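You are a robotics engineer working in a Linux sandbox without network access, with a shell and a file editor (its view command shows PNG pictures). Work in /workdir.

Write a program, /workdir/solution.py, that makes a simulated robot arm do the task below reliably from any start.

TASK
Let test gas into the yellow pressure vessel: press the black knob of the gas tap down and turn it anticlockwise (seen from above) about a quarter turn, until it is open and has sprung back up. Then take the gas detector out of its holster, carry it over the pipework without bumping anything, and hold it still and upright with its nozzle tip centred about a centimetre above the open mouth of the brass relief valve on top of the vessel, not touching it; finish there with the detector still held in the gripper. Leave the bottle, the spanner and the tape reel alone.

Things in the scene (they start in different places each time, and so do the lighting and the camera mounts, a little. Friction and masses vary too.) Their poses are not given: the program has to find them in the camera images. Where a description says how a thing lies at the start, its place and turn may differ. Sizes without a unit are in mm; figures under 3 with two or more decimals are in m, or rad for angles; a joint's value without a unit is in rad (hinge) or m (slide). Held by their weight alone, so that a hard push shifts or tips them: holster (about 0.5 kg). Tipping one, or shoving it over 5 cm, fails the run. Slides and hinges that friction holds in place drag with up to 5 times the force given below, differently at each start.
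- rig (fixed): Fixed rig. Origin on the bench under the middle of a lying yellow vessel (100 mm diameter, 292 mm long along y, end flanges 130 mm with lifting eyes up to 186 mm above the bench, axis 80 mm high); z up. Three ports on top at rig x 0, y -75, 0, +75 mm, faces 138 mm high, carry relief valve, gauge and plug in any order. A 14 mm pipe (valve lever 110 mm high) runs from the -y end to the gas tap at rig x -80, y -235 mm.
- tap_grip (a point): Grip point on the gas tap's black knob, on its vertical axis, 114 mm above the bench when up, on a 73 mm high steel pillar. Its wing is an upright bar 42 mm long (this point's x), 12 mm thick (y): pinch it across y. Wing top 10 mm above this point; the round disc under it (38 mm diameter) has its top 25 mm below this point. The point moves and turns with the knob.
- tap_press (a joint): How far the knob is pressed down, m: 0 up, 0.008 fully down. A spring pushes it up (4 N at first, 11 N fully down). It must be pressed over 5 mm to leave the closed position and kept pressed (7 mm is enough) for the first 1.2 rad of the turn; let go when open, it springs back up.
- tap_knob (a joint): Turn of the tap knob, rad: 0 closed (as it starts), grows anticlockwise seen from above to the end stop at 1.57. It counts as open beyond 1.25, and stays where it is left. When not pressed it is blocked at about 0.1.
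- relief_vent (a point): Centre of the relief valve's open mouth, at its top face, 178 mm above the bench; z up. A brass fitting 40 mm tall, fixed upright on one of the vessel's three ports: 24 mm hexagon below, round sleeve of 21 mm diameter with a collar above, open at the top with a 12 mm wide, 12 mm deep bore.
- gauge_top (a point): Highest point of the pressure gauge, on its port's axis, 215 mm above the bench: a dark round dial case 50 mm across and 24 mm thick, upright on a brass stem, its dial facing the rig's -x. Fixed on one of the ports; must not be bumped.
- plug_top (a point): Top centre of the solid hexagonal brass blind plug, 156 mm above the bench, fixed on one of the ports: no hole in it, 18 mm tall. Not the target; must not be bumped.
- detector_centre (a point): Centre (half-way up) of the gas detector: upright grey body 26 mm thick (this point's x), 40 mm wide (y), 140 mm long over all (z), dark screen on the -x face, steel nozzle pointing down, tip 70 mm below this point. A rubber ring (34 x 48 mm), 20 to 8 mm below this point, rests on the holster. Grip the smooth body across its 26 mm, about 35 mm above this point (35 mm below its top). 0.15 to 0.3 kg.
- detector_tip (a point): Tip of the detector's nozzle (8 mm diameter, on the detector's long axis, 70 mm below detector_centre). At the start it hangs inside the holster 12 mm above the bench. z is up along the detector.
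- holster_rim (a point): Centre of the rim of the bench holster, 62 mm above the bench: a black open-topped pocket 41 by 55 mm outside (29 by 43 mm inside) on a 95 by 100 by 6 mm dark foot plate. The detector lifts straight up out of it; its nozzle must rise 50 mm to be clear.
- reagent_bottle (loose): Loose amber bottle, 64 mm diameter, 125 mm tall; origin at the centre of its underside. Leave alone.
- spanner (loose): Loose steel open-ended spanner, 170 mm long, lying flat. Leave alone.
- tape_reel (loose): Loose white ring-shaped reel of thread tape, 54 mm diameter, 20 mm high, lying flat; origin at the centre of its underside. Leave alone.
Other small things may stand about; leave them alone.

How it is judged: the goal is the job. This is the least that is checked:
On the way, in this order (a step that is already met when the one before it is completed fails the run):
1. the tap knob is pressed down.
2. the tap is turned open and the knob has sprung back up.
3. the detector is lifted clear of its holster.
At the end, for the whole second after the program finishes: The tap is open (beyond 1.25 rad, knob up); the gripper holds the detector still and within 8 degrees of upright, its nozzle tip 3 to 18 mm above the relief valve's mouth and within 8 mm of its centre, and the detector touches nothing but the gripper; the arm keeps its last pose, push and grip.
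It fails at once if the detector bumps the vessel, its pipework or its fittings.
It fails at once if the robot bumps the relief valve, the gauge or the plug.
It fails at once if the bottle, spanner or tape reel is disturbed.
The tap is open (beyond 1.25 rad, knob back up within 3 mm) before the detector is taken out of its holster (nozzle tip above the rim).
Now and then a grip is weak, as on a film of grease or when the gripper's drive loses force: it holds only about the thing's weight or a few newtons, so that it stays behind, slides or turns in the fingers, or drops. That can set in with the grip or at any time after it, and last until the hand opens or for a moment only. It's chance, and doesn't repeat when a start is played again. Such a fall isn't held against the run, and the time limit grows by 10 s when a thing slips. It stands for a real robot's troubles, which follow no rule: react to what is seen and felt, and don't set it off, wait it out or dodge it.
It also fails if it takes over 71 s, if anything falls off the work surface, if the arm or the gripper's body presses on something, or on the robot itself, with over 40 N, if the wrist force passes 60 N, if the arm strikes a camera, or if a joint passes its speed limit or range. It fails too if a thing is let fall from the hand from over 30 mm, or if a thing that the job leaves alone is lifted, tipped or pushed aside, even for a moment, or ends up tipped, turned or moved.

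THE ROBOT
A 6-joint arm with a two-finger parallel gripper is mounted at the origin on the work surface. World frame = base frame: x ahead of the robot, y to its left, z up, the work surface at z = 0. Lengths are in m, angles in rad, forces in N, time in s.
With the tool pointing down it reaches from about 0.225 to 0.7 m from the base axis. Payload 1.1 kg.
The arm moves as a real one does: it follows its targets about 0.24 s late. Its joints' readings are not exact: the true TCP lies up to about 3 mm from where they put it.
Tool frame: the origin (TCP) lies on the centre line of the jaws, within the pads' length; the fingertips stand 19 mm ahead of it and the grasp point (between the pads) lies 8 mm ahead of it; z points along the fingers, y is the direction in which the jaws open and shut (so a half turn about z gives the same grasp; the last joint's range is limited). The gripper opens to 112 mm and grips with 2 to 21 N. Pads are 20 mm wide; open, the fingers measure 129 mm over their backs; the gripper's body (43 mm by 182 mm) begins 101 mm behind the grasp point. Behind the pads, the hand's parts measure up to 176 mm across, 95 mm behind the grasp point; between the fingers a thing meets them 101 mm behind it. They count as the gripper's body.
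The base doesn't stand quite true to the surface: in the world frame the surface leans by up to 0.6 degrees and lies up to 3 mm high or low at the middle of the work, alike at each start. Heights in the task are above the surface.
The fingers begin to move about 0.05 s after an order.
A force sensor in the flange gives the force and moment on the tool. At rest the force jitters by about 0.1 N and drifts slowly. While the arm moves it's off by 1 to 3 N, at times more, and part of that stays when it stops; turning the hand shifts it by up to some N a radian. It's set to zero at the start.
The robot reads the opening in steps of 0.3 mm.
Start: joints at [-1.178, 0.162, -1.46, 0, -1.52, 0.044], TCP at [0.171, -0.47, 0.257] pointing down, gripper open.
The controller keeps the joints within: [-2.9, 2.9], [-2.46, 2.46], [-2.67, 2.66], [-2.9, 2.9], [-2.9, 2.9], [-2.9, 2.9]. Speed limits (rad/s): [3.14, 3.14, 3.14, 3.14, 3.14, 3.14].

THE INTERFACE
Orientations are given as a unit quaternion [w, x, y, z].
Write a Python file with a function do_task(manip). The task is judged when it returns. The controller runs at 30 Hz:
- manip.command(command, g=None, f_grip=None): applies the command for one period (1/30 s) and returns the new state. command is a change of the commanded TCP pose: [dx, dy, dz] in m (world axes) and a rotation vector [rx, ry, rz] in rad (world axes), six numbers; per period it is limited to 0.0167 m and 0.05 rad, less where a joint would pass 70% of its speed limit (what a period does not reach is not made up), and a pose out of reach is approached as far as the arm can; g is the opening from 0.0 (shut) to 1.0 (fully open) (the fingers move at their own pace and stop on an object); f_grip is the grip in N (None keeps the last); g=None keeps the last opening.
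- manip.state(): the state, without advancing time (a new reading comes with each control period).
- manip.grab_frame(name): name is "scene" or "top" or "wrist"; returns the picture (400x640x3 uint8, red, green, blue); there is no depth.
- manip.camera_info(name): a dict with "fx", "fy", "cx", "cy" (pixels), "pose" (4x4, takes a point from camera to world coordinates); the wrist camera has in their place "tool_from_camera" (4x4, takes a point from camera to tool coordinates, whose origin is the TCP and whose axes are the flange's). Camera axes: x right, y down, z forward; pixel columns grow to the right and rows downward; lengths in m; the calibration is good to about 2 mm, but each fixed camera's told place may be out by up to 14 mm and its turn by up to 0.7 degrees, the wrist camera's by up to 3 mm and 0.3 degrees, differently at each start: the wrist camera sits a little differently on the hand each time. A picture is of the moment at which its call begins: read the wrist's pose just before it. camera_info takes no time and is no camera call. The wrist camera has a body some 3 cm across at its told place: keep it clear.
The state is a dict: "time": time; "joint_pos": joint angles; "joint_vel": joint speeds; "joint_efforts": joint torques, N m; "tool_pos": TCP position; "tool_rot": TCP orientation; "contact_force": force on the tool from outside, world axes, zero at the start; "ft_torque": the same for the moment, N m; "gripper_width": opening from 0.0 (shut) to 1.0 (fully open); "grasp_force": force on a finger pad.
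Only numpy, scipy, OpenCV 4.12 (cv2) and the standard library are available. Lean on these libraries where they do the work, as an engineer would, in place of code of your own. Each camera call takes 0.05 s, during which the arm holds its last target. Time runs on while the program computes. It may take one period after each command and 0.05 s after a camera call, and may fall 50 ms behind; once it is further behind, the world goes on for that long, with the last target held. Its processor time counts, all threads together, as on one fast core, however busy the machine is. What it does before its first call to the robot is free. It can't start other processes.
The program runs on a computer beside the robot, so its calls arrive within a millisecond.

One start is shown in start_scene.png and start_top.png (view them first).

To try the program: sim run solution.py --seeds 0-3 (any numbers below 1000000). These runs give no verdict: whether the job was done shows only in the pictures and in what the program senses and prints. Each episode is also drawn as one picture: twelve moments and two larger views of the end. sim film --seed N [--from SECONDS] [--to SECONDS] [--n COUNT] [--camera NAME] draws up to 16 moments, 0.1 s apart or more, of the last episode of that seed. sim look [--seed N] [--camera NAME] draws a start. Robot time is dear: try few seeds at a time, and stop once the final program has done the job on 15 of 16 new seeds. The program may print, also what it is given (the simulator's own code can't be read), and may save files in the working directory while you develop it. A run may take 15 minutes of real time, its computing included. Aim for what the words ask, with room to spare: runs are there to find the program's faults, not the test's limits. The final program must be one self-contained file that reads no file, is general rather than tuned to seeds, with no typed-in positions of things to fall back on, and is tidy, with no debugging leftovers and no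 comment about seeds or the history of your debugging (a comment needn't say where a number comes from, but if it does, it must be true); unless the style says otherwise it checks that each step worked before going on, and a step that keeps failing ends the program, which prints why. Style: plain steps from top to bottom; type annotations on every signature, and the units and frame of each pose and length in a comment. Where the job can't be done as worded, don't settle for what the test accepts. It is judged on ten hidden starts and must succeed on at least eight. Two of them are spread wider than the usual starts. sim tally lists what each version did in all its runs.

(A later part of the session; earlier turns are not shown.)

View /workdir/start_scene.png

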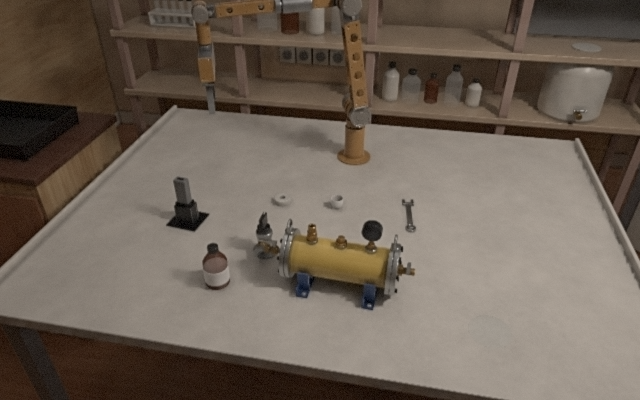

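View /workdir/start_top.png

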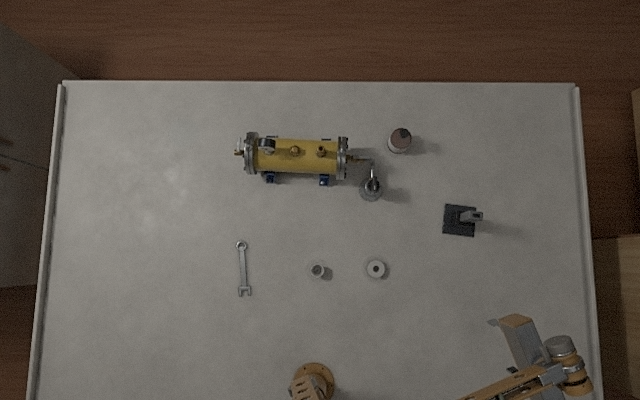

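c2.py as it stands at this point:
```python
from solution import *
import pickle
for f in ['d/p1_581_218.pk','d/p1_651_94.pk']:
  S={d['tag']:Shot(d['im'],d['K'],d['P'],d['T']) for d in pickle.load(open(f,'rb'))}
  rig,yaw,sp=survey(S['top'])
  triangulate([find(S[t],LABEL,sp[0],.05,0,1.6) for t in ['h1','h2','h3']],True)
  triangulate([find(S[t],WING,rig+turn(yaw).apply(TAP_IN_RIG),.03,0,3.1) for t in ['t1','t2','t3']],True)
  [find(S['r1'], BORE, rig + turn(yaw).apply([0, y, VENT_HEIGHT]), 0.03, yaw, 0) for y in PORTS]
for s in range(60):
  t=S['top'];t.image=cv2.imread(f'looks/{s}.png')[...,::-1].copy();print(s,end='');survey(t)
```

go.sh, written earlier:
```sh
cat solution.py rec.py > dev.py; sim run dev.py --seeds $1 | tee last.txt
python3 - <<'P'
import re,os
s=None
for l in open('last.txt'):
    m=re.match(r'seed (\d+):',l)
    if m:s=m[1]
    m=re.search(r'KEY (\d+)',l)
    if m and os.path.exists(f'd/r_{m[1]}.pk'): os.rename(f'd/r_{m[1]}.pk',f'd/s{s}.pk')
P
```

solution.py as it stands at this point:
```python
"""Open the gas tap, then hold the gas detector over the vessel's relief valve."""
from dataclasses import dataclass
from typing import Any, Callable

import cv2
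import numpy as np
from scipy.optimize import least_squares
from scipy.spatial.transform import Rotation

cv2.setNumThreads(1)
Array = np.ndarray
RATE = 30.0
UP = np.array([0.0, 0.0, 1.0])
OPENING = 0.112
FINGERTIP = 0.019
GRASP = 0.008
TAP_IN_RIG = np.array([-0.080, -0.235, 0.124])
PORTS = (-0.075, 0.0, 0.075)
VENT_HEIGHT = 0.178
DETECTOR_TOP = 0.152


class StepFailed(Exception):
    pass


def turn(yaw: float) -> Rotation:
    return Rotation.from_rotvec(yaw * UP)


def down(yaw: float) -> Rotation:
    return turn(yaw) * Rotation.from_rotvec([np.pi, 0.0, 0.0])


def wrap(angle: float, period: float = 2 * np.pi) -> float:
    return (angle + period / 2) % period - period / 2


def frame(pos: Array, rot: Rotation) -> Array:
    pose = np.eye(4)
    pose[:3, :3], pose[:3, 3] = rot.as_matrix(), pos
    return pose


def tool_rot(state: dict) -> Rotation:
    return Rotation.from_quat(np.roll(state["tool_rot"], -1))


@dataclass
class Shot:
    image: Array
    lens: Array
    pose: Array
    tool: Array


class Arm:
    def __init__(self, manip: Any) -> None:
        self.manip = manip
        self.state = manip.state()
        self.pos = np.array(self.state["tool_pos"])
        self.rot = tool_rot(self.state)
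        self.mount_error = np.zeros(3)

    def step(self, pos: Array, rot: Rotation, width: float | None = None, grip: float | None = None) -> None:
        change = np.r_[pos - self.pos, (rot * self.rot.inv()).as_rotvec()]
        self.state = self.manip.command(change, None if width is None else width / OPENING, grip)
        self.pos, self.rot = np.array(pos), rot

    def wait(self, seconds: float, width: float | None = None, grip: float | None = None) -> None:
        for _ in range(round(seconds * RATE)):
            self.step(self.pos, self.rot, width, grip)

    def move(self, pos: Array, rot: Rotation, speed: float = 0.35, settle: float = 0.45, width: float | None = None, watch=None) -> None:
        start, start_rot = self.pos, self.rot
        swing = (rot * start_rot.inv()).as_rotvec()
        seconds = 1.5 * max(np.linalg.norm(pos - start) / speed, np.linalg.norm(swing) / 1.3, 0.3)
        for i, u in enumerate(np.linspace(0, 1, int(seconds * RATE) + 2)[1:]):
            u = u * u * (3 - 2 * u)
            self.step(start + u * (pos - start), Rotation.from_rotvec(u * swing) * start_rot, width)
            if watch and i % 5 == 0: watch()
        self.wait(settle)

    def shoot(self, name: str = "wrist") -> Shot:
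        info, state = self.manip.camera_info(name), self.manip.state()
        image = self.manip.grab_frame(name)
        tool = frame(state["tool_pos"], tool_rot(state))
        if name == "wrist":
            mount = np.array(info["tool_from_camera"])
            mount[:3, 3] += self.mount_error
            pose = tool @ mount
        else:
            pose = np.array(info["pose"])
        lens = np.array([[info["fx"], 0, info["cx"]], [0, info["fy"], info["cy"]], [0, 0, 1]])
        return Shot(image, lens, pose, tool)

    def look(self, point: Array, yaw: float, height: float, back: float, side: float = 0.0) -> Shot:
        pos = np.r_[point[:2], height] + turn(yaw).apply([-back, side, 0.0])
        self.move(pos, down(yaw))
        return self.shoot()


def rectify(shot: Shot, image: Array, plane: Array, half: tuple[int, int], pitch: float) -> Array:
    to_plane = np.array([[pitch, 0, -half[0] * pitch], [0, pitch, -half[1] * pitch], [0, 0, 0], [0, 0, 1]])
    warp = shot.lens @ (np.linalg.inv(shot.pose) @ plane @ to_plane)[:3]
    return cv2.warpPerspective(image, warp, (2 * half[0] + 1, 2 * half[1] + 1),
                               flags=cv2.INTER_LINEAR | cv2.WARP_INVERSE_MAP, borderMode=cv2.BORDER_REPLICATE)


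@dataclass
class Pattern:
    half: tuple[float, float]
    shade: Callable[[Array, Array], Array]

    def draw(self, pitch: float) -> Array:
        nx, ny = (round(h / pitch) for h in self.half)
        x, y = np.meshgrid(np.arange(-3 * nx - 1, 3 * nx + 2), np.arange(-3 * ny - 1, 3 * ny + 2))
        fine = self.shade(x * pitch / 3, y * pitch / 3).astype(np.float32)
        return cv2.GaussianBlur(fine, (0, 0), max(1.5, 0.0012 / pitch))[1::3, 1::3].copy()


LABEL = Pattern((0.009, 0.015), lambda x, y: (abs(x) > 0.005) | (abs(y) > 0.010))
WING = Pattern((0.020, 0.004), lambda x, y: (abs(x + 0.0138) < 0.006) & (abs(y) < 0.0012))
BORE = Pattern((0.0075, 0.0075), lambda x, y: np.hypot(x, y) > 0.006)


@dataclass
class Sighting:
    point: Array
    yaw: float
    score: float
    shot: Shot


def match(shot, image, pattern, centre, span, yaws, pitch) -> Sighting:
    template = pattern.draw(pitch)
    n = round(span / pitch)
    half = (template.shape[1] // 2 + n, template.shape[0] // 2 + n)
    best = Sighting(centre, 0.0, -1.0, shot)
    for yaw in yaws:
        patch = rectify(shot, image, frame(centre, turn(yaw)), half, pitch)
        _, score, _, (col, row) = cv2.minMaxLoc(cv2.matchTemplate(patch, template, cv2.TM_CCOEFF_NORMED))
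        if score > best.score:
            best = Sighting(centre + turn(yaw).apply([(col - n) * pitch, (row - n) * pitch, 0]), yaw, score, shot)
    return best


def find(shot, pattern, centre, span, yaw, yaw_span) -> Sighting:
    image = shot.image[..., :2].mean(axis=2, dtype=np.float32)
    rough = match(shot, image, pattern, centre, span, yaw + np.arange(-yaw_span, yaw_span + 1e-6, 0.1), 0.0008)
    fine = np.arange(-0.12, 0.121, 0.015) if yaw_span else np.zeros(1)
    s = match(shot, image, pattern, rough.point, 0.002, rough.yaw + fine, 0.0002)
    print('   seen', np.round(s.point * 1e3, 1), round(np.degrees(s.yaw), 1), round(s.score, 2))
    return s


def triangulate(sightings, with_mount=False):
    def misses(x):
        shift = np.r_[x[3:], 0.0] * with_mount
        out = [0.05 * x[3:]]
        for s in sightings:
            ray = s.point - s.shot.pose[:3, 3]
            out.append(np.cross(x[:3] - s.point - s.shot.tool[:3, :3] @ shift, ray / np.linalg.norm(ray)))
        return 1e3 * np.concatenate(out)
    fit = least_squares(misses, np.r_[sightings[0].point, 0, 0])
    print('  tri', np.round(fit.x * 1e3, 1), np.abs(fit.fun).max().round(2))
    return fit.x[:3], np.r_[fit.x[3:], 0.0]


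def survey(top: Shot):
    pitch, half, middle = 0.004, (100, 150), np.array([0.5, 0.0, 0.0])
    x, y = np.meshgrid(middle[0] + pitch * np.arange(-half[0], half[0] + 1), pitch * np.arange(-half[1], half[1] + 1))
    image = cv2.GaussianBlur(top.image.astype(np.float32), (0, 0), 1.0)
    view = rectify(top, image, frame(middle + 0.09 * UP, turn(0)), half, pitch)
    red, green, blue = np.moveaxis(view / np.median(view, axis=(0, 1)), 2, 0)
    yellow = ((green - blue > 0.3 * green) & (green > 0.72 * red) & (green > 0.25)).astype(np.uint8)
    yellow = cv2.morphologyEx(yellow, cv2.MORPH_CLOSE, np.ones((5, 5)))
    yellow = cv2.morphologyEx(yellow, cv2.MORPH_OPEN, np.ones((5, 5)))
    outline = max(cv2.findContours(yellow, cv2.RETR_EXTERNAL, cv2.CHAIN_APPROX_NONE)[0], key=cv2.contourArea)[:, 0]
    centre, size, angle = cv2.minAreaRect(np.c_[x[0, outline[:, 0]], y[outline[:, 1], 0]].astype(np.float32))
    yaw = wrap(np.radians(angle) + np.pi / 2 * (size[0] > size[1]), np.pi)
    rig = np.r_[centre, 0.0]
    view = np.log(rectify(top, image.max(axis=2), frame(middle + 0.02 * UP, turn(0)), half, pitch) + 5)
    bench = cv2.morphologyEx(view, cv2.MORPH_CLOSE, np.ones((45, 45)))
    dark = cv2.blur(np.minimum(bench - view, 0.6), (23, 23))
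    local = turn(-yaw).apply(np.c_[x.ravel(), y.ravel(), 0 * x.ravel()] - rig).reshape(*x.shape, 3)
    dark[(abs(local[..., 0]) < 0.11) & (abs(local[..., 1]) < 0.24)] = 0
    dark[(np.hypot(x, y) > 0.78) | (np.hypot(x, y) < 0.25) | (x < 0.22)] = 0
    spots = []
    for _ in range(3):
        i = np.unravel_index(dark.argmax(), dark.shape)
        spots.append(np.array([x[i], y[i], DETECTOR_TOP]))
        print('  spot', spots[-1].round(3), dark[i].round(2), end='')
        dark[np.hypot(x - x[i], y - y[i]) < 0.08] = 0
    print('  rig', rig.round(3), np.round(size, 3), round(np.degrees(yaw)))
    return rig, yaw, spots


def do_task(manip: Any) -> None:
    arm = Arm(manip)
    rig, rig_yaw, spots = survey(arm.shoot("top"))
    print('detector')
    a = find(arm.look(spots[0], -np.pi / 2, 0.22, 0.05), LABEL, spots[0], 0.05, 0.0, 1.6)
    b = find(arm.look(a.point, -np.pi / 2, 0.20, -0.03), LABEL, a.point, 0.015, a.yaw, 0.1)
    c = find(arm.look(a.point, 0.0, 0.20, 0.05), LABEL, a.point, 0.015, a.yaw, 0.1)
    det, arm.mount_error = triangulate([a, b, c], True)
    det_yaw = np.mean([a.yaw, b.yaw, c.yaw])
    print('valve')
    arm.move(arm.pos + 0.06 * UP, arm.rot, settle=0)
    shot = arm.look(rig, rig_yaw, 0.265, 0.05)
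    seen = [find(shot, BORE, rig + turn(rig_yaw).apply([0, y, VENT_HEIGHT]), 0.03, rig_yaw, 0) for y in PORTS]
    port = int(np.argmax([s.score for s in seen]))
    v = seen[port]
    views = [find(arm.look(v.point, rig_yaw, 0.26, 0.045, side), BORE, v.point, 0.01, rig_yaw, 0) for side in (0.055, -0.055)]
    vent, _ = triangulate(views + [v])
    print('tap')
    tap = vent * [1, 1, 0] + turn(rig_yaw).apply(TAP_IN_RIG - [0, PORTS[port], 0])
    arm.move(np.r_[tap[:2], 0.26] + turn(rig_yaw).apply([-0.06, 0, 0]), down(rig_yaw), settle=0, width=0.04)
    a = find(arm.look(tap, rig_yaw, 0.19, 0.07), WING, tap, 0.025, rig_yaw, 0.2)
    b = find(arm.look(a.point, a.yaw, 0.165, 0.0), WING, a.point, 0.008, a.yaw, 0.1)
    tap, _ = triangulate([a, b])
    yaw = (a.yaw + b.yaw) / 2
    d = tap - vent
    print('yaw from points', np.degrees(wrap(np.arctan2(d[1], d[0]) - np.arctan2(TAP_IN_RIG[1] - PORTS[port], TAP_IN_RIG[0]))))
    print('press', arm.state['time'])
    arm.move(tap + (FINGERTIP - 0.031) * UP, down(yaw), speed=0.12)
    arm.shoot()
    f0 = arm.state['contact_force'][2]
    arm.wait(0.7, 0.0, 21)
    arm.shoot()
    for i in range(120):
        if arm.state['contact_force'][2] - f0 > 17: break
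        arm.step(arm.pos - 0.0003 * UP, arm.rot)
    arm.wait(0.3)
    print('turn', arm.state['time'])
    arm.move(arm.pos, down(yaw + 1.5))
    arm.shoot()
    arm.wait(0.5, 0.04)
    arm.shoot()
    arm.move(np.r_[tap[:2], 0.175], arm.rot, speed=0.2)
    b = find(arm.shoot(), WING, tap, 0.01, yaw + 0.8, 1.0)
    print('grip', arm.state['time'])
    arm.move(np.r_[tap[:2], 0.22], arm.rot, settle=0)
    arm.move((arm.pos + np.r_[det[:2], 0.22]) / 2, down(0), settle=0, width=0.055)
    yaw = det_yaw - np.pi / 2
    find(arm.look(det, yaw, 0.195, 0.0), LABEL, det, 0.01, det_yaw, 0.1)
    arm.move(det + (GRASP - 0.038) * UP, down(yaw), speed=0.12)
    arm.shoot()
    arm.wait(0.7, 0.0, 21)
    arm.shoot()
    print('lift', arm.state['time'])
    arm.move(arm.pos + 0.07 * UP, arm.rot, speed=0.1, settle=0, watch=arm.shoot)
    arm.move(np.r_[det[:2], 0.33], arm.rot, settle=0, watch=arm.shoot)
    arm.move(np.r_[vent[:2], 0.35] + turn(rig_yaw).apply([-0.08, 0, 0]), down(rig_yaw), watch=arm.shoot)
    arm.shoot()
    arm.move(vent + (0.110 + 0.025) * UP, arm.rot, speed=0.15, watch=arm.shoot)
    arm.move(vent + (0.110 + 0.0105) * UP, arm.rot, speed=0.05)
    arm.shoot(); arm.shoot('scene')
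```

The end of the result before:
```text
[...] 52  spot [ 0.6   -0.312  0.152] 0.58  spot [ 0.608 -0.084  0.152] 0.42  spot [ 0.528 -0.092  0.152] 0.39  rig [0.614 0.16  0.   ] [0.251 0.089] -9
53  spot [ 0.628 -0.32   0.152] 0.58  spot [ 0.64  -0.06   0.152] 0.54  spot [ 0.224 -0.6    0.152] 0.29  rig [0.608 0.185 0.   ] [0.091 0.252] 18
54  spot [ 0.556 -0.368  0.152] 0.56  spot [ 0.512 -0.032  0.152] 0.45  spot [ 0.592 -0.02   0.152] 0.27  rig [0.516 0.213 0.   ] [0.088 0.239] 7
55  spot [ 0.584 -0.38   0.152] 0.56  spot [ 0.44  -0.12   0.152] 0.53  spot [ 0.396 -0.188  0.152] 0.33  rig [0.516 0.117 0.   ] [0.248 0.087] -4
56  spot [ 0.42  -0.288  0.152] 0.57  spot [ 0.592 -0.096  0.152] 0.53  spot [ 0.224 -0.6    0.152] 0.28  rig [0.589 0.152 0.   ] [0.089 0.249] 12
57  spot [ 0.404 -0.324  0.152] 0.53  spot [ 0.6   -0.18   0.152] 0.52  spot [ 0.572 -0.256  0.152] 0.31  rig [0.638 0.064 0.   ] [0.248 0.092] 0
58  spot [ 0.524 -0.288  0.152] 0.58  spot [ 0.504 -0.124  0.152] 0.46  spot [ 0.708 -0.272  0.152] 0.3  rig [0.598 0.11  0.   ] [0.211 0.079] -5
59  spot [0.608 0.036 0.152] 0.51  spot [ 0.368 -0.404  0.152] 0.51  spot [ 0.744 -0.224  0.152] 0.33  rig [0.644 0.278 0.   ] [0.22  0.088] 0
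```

```bash
cd /workdir; python3 - <<'E'
s=open('solution.py').read()
a=s.index("    pitch, half, middle = 0.004");b=s.index("    view = np.log(")
s=s[:a]+'''    pitch, half, middle = 0.004, (100, 150), np.array([0.5, 0.0, 0.0])
    x, y = np.meshgrid(middle[0] + pitch * np.arange(-half[0], half[0] + 1), pitch * np.arange(-half[1], half[1] + 1))
    image = cv2.GaussianBlur(top.image.astype(np.float32), (0, 0), 1.0)
    bench_colour = np.median(rectify(top, image, frame(middle, turn(0)), half, pitch), axis=(0, 1))
    _, green, blue = np.moveaxis(image / bench_colour, 2, 0)
    yellow = np.clip((green - blue) / (green + 0.3), 0.1, 0.3)
    rough = match(top, yellow, VESSEL, middle + 0.09 * UP, 0.42, np.arange(-1.5, 1.6, 0.15), 0.006)
    vessel = match(top, yellow, VESSEL, rough.point, 0.02, rough.yaw + np.arange(-0.15, 0.15, 0.015), 0.002)
    rig, yaw, size = vessel.point * [1, 1, 0], vessel.yaw, vessel.score
'''+s[b:]
s=s.replace("BORE = P","VESSEL = Pattern((0.075, 0.155), lambda x, y: (abs(x) < 0.048) & (abs(y) < 0.128))\nBORE = P")
s=s.replace("    dark[(np.hypot(x, y) > 0.78)","    dark[np.linalg.norm(local[..., :2] - TAP_IN_RIG[:2], axis=2) < 0.06] = 0\n    dark[(np.hypot(x, y) > 0.78)")
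open('solution.py','w').write(s)
E
time python3 c2.py | tail -60 | cut -c1-200; bash go.sh 0
```

```text
0  spot [ 0.472 -0.34   0.152] 0.53  spot [0.548 0.004 0.152] 0.42  spot [ 0.472 -0.028  0.152] 0.34  rig [0.561 0.246 0.   ] 0.897 -9
1  spot [ 0.5   -0.416  0.152] 0.59  spot [ 0.72  -0.284  0.152] 0.39  spot [0.452 0.22  0.152] 0.32  rig [0.568 0.22  0.   ] 0.889 17
2  spot [ 0.548 -0.26   0.152] 0.59  spot [ 0.56  -0.132  0.152] 0.48  spot [ 0.604 -0.2    0.152] 0.33  rig [0.613 0.106 0.   ] 0.87 -9
3  spot [ 0.576 -0.312  0.152] 0.54  spot [ 0.56  -0.072  0.152] 0.52  spot [ 0.512 -0.136  0.152] 0.35  rig [0.555 0.17  0.   ] 0.866 5
4  spot [ 0.516 -0.456  0.152] 0.58  spot [ 0.604 -0.196  0.152] 0.44  spot [ 0.72  -0.284  0.152] 0.39  rig [0.66  0.041 0.   ] 0.865 -9
5  spot [ 0.588 -0.384  0.152] 0.58  spot [0.436 0.112 0.152] 0.37  spot [ 0.432 -0.016  0.152] 0.35  rig [0.546 0.086 0.   ] 0.906 -1
6  spot [ 0.364 -0.232  0.152] 0.53  spot [ 0.724 -0.28   0.152] 0.36  spot [0.78  0.    0.152] 0.34  rig [0.67  0.044 0.   ] 0.852 -1
7  spot [ 0.52  -0.244  0.152] 0.59  spot [ 0.608 -0.148  0.152] 0.45  spot [ 0.744 -0.22   0.152] 0.38  rig [0.65  0.093 0.   ] 0.88 -5
8  spot [ 0.564 -0.208  0.152] 0.55  spot [ 0.568 -0.004  0.152] 0.52  spot [ 0.728 -0.264  0.152] 0.35  rig [0.541 0.237 0.   ] 0.899 11
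9  spot [ 0.556 -0.336  0.152] 0.55  spot [0.4   0.2   0.152] 0.39  spot [ 0.728 -0.276  0.152] 0.37  rig [0.513 0.201 0.   ] 0.88 14
10  spot [ 0.4   -0.308  0.152] 0.53  spot [ 0.604 -0.132  0.152] 0.45  spot [ 0.732 -0.264  0.152] 0.37  rig [0.656 0.106 0.   ] 0.87 -8
11  spot [ 0.532 -0.26   0.152] 0.59  spot [ 0.464 -0.212  0.152] 0.5  spot [ 0.396 -0.256  0.152] 0.29  rig [0.514 0.026 0.   ] 0.857 -9
12  spot [ 0.472 -0.296  0.152] 0.56  spot [0.512 0.308 0.152] 0.44  spot [0.5   0.192 0.152] 0.38  rig [0.617 0.255 0.   ] 0.899 -6
13  spot [ 0.468 -0.332  0.152] 0.54  spot [ 0.524 -0.036  0.152] 0.39  spot [ 0.72  -0.248  0.152] 0.35  rig [0.552 0.21  0.   ] 0.842 -2
14  spot [ 0.496 -0.284  0.152] 0.55  spot [ 0.612 -0.048  0.152] 0.36  spot [ 0.736 -0.256  0.152] 0.35  rig [0.572 0.192 0.   ] 0.897 14
15  spot [ 0.48  -0.444  0.152] 0.54  spot [0.528 0.064 0.152] 0.31  spot [0.468 0.252 0.152] 0.27  rig [0.588 0.302 0.   ] 0.848 -9
16  spot [ 0.352 -0.336  0.152] 0.53  spot [ 0.592 -0.224  0.152] 0.38  spot [ 0.724 -0.284  0.152] 0.36  rig [0.608 0.02  0.   ] 0.888 1
17  spot [ 0.436 -0.312  0.152] 0.53  spot [ 0.624 -0.128  0.152] 0.37  spot [ 0.704 -0.132  0.152] 0.32  rig [0.642 0.116 0.   ] 0.842 0
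18  spot [ 0.592 -0.008  0.152] 0.53  spot [ 0.428 -0.424  0.152] 0.52  spot [ 0.524 -0.056  0.152] 0.41  rig [0.648 0.227 0.   ] 0.87 -9
19  spot [ 0.572 -0.324  0.152] 0.55  spot [ 0.516 -0.124  0.152] 0.46  spot [ 0.74  -0.244  0.152] 0.3  rig [0.57  0.113 0.   ] 0.858 -9
20  spot [ 0.4   -0.272  0.152] 0.53  spot [ 0.56  -0.036  0.152] 0.53  spot [ 0.512 -0.1    0.152] 0.29  rig [0.556 0.205 0.   ] 0.895 5
21  spot [ 0.56  -0.24   0.152] 0.58  spot [0.512 0.04  0.152] 0.44  spot [ 0.748 -0.22   0.152] 0.32  rig [0.558 0.276 0.   ] 0.831 -7
22  spot [ 0.604 -0.28   0.152] 0.59  spot [ 0.772 -0.084  0.152] 0.31  spot [ 0.7   -0.14   0.152] 0.3  rig [0.686 0.146 0.   ] 0.881 11
23  spot [ 0.456 -0.224  0.152] 0.53  spot [ 0.524 -0.084  0.152] 0.39  spot [ 0.468 -0.144  0.152] 0.29  rig [0.574 0.153 0.   ] 0.876 -8
24  spot [ 0.408 -0.304  0.152] 0.55  spot [ 0.492 -0.012  0.152] 0.49  spot [ 0.728 -0.28   0.152] 0.31  rig [0.498 0.232 0.   ] 0.881 3
25  spot [ 0.592 -0.384  0.152] 0.56  spot [0.42  0.02  0.152] 0.33  spot [ 0.428 -0.164  0.152] 0.33  rig [0.53  0.022 0.   ] 0.832 3
26  spot [ 0.388 -0.252  0.152] 0.55  spot [ 0.556 -0.056  0.152] 0.42  spot [ 0.508 -0.12   0.152] 0.28  rig [0.535 0.185 0.   ] 0.837 9
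27  spot [ 0.476 -0.3    0.152] 0.57  spot [ 0.612 -0.208  0.152] 0.38  spot [ 0.728 -0.28   0.152] 0.36  rig [0.646 0.046 0.   ] 0.869 -3
28  spot [ 0.544 -0.384  0.152] 0.53  spot [ 0.62  -0.04   0.152] 0.39  spot [0.724 0.196 0.152] 0.36  rig [0.614 0.205 0.   ] 0.856 -9
29  spot [ 0.392 -0.236  0.152] 0.58  spot [ 0.528 -0.06   0.152] 0.49  spot [ 0.608 -0.064  0.152] 0.3  rig [0.552 0.182 0.   ] 0.866 -1
30  spot [ 0.564 -0.308  0.152] 0.57  spot [0.356 0.188 0.152] 0.41  spot [ 0.756 -0.192  0.152] 0.38  rig [0.456 0.266 0.   ] 0.867 9
31  spot [ 0.416 -0.404  0.152] 0.55  spot [ 0.492 -0.004  0.152] 0.49  spot [ 0.712 -0.292  0.152] 0.31  rig [0.498 0.238 0.   ] 0.913 3
32  spot [ 0.548 -0.296  0.152] 0.59  spot [ 0.66  -0.112  0.152] 0.5  spot [ 0.74  -0.116  0.152] 0.3  rig [0.678 0.13  0.   ] 0.887 0
33  spot [ 0.452 -0.26   0.152] 0.55  spot [ 0.632 -0.036  0.152] 0.44  spot [ 0.56  -0.076  0.152] 0.35  rig [0.634 0.208 0.   ] 0.894 -4
34  spot [ 0.42  -0.34   0.152] 0.51  spot [ 0.656 -0.08   0.152] 0.38  spot [ 0.736 -0.072  0.152] 0.32  rig [0.644 0.161 0.   ] 0.83 8
35  spot [ 0.54  -0.444  0.152] 0.55  spot [0.62  0.004 0.152] 0.41  spot [ 0.576 -0.068  0.152] 0.34  rig [0.564 0.24  0.   ] 0.805 18
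36  spot [ 0.432 -0.404  0.152] 0.52  spot [ 0.656 -0.06   0.152] 0.47  spot [ 0.744 -0.232  0.152] 0.37  rig [0.67  0.182 0.   ] 0.854 1
37  spot [ 0.496 -0.336  0.152] 0.55  spot [0.672 0.008 0.152] 0.4  spot [ 0.608 -0.044  0.152] 0.33  rig [0.586 0.235 0.   ] 0.869 12
38  spot [ 0.516 -0.292  0.152] 0.59  spot [ 0.68  -0.1    0.152] 0.39  spot [ 0.592 -0.156  0.152] 0.37  rig [0.673 0.141 0.   ] 0.853 6
39  spot [ 0.572 -0.232  0.152] 0.55  spot [ 0.516 -0.14   0.152] 0.42  spot [ 0.736 -0.24   0.152] 0.34  rig [0.538 0.102 0.   ] 0.885 -1
40  spot [ 0.468 -0.388  0.152] 0.53  spot [ 0.48  -0.18   0.152] 0.31  spot [0.656 0.112 0.152] 0.31  rig [0.539 0.073 0.   ] 0.841 -8
41  spot [ 0.64  -0.312  0.152] 0.51  spot [0.676 0.06  0.152] 0.35  spot [ 0.756 -0.192  0.152] 0.31  rig [0.634 0.299 0.   ] 0.858 15
42  spot [ 0.508 -0.356  0.152] 0.53  spot [ 0.608 -0.056  0.152] 0.34  spot [ 0.616 -0.156  0.152] 0.33  rig [0.693 0.14  0.   ] 0.847 8
43  spot [ 0.468 -0.304  0.152] 0.55  spot [ 0.664 -0.236  0.152] 0.51  spot [ 0.72  -0.3    0.152] 0.4  rig [0.623 0.002 0.   ] 0.906 14
44  spot [ 0.504 -0.292  0.152] 0.53  spot [ 0.564 -0.056  0.152] 0.49  spot [ 0.528 -0.128  0.152] 0.36  rig [0.498 0.175 0.   ] 0.9 20
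45  spot [ 0.496 -0.468  0.152] 0.53  spot [ 0.732 -0.02   0.152] 0.39  spot [0.752 0.204 0.152] 0.36  rig [0.639 0.205 0.   ] 0.895 13
46  spot [ 0.636 -0.016  0.152] 0.54  spot [ 0.424 -0.368  0.152] 0.5  spot [ 0.588 -0.08   0.152] 0.41  rig [0.614 0.224 0.   ] 0.874 9
47  spot [ 0.504 -0.44   0.152] 0.54  spot [ 0.636 -0.032  0.152] 0.43  spot [ 0.56  -0.06   0.152] 0.37  rig [0.619 0.211 0.   ] 0.883 -5
48  spot [ 0.448 -0.388  0.152] 0.54  spot [ 0.724 -0.2    0.152] 0.52  spot [ 0.728 -0.28   0.152] 0.29  rig [0.706 0.041 0.   ] 0.878 9
49  spot [ 0.552 -0.296  0.152] 0.58  spot [0.492 0.    0.152] 0.47  spot [ 0.432 -0.056  0.152] 0.35  rig [0.476 0.251 0.   ] 0.819 9
50  spot [ 0.34  -0.34   0.152] 0.59  spot [ 0.624 -0.028  0.152] 0.53  spot [ 0.596 -0.104  0.152] 0.41  rig [0.566 0.207 0.   ] 0.884 18
51  spot [ 0.556 -0.24   0.152] 0.58  spot [ 0.552 -0.16   0.152] 0.4  spot [ 0.46  -0.128  0.152] 0.36  rig [0.5   0.121 0.   ] 0.904 -4
52  spot [ 0.6   -0.312  0.152] 0.58  spot [ 0.608 -0.084  0.152] 0.42  spot [ 0.74  -0.224  0.152] 0.37  rig [0.613 0.159 0.   ] 0.881 -9
53  spot [ 0.628 -0.32   0.152] 0.58  spot [ 0.664 -0.052  0.152] 0.52  spot [ 0.628 -0.124  0.152] 0.35  rig [0.608 0.184 0.   ] 0.882 18
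54  spot [ 0.556 -0.368  0.152] 0.56  spot [ 0.528 -0.028  0.152] 0.44  spot [ 0.744 -0.232  0.152] 0.26  rig [0.516 0.215 0.   ] 0.864 7
55  spot [ 0.584 -0.38   0.152] 0.56  spot [ 0.48  -0.124  0.152] 0.43  spot [ 0.412 -0.172  0.152] 0.39  rig [0.516 0.116 0.   ] 0.898 -4
56  spot [ 0.42  -0.288  0.152] 0.57  spot [ 0.62  -0.088  0.152] 0.5  spot [ 0.576 -0.156  0.152] 0.33  rig [0.589 0.151 0.   ] 0.869 12
57  spot [ 0.404 -0.324  0.152] 0.53  spot [ 0.62  -0.18   0.152] 0.51  spot [ 0.576 -0.248  0.152] 0.34  rig [0.638 0.062 0.   ] 0.889 0
58  spot [ 0.524 -0.288  0.152] 0.58  spot [ 0.556 -0.124  0.152] 0.33  spot [ 0.708 -0.272  0.152] 0.3  rig [0.597 0.117 0.   ] 0.805 -5
59  spot [0.624 0.044 0.152] 0.52  spot [ 0.368 -0.404  0.152] 0.51  spot [ 0.576 -0.02   0.152] 0.35  rig [0.642 0.286 0.   ] 0.818 0
seed 0: ran (39.48 s, 0.15 s of it while the program computed)
  peaks (forces smoothed over 0.04 s; joint_speed as a share of its limit): {'wrist_N': 27.64, 'joint_speed': 0.4}
  printed:
      spot [ 0.464 -0.36   0.152] 0.53  spot [ 0.556 -0.024  0.152] 0.41  spot [ 0.48  -0.052  0.152] 0.34  rig [0.581 0.216 0.   ] 0.887 -12
    detector
       seen [ 464.  -363.4  152. ] -46.7 0.99
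       seen [ 464.2 -364.3  152. ] -46.7 0.97
       seen [ 463.4 -367.2  152. ] -46.7 0.99
      tri [ 465.6 -365.7  149.9    2.5   -1.5] 0.13
    valve
       seen [574.4 145.4 178. ] -12.0 0.57
       seen [572.4 206.9 178. ] -12.0 0.94
       seen [581.6 309.9 178. ] -12.0 0.67
       seen [572.3 207.4 178. ] -12.0 0.95
       seen [573.  206.8 178. ] -12.0 0.95
      tri [572.4 207.1 177.2  -0.    0. ] 0.45
    tap
       seen [449.5  -9.9 124. ] -12.0 0.91
       seen [449.5 -10.4 124. ] -14.3 0.88
      tri [449.4 -10.1 123.6  -0.   -0. ] 0.21
    yaw from points -10.724806910432394
    press 13.8333
    turn 17.8833
       seen [448.4  -8.5 123.6] 71.0 0.92
    grip 21.75
       seen [ 465.3 -366.   149.9] -46.7 0.97
    lift 29.2
    KEY 37981309 t 38.0
seed 0 drawn, picture: /workdir/pics/film_4_0.png
1 run

real	0m4.447s
user	0m8.297s
sys	0m0.256s
```

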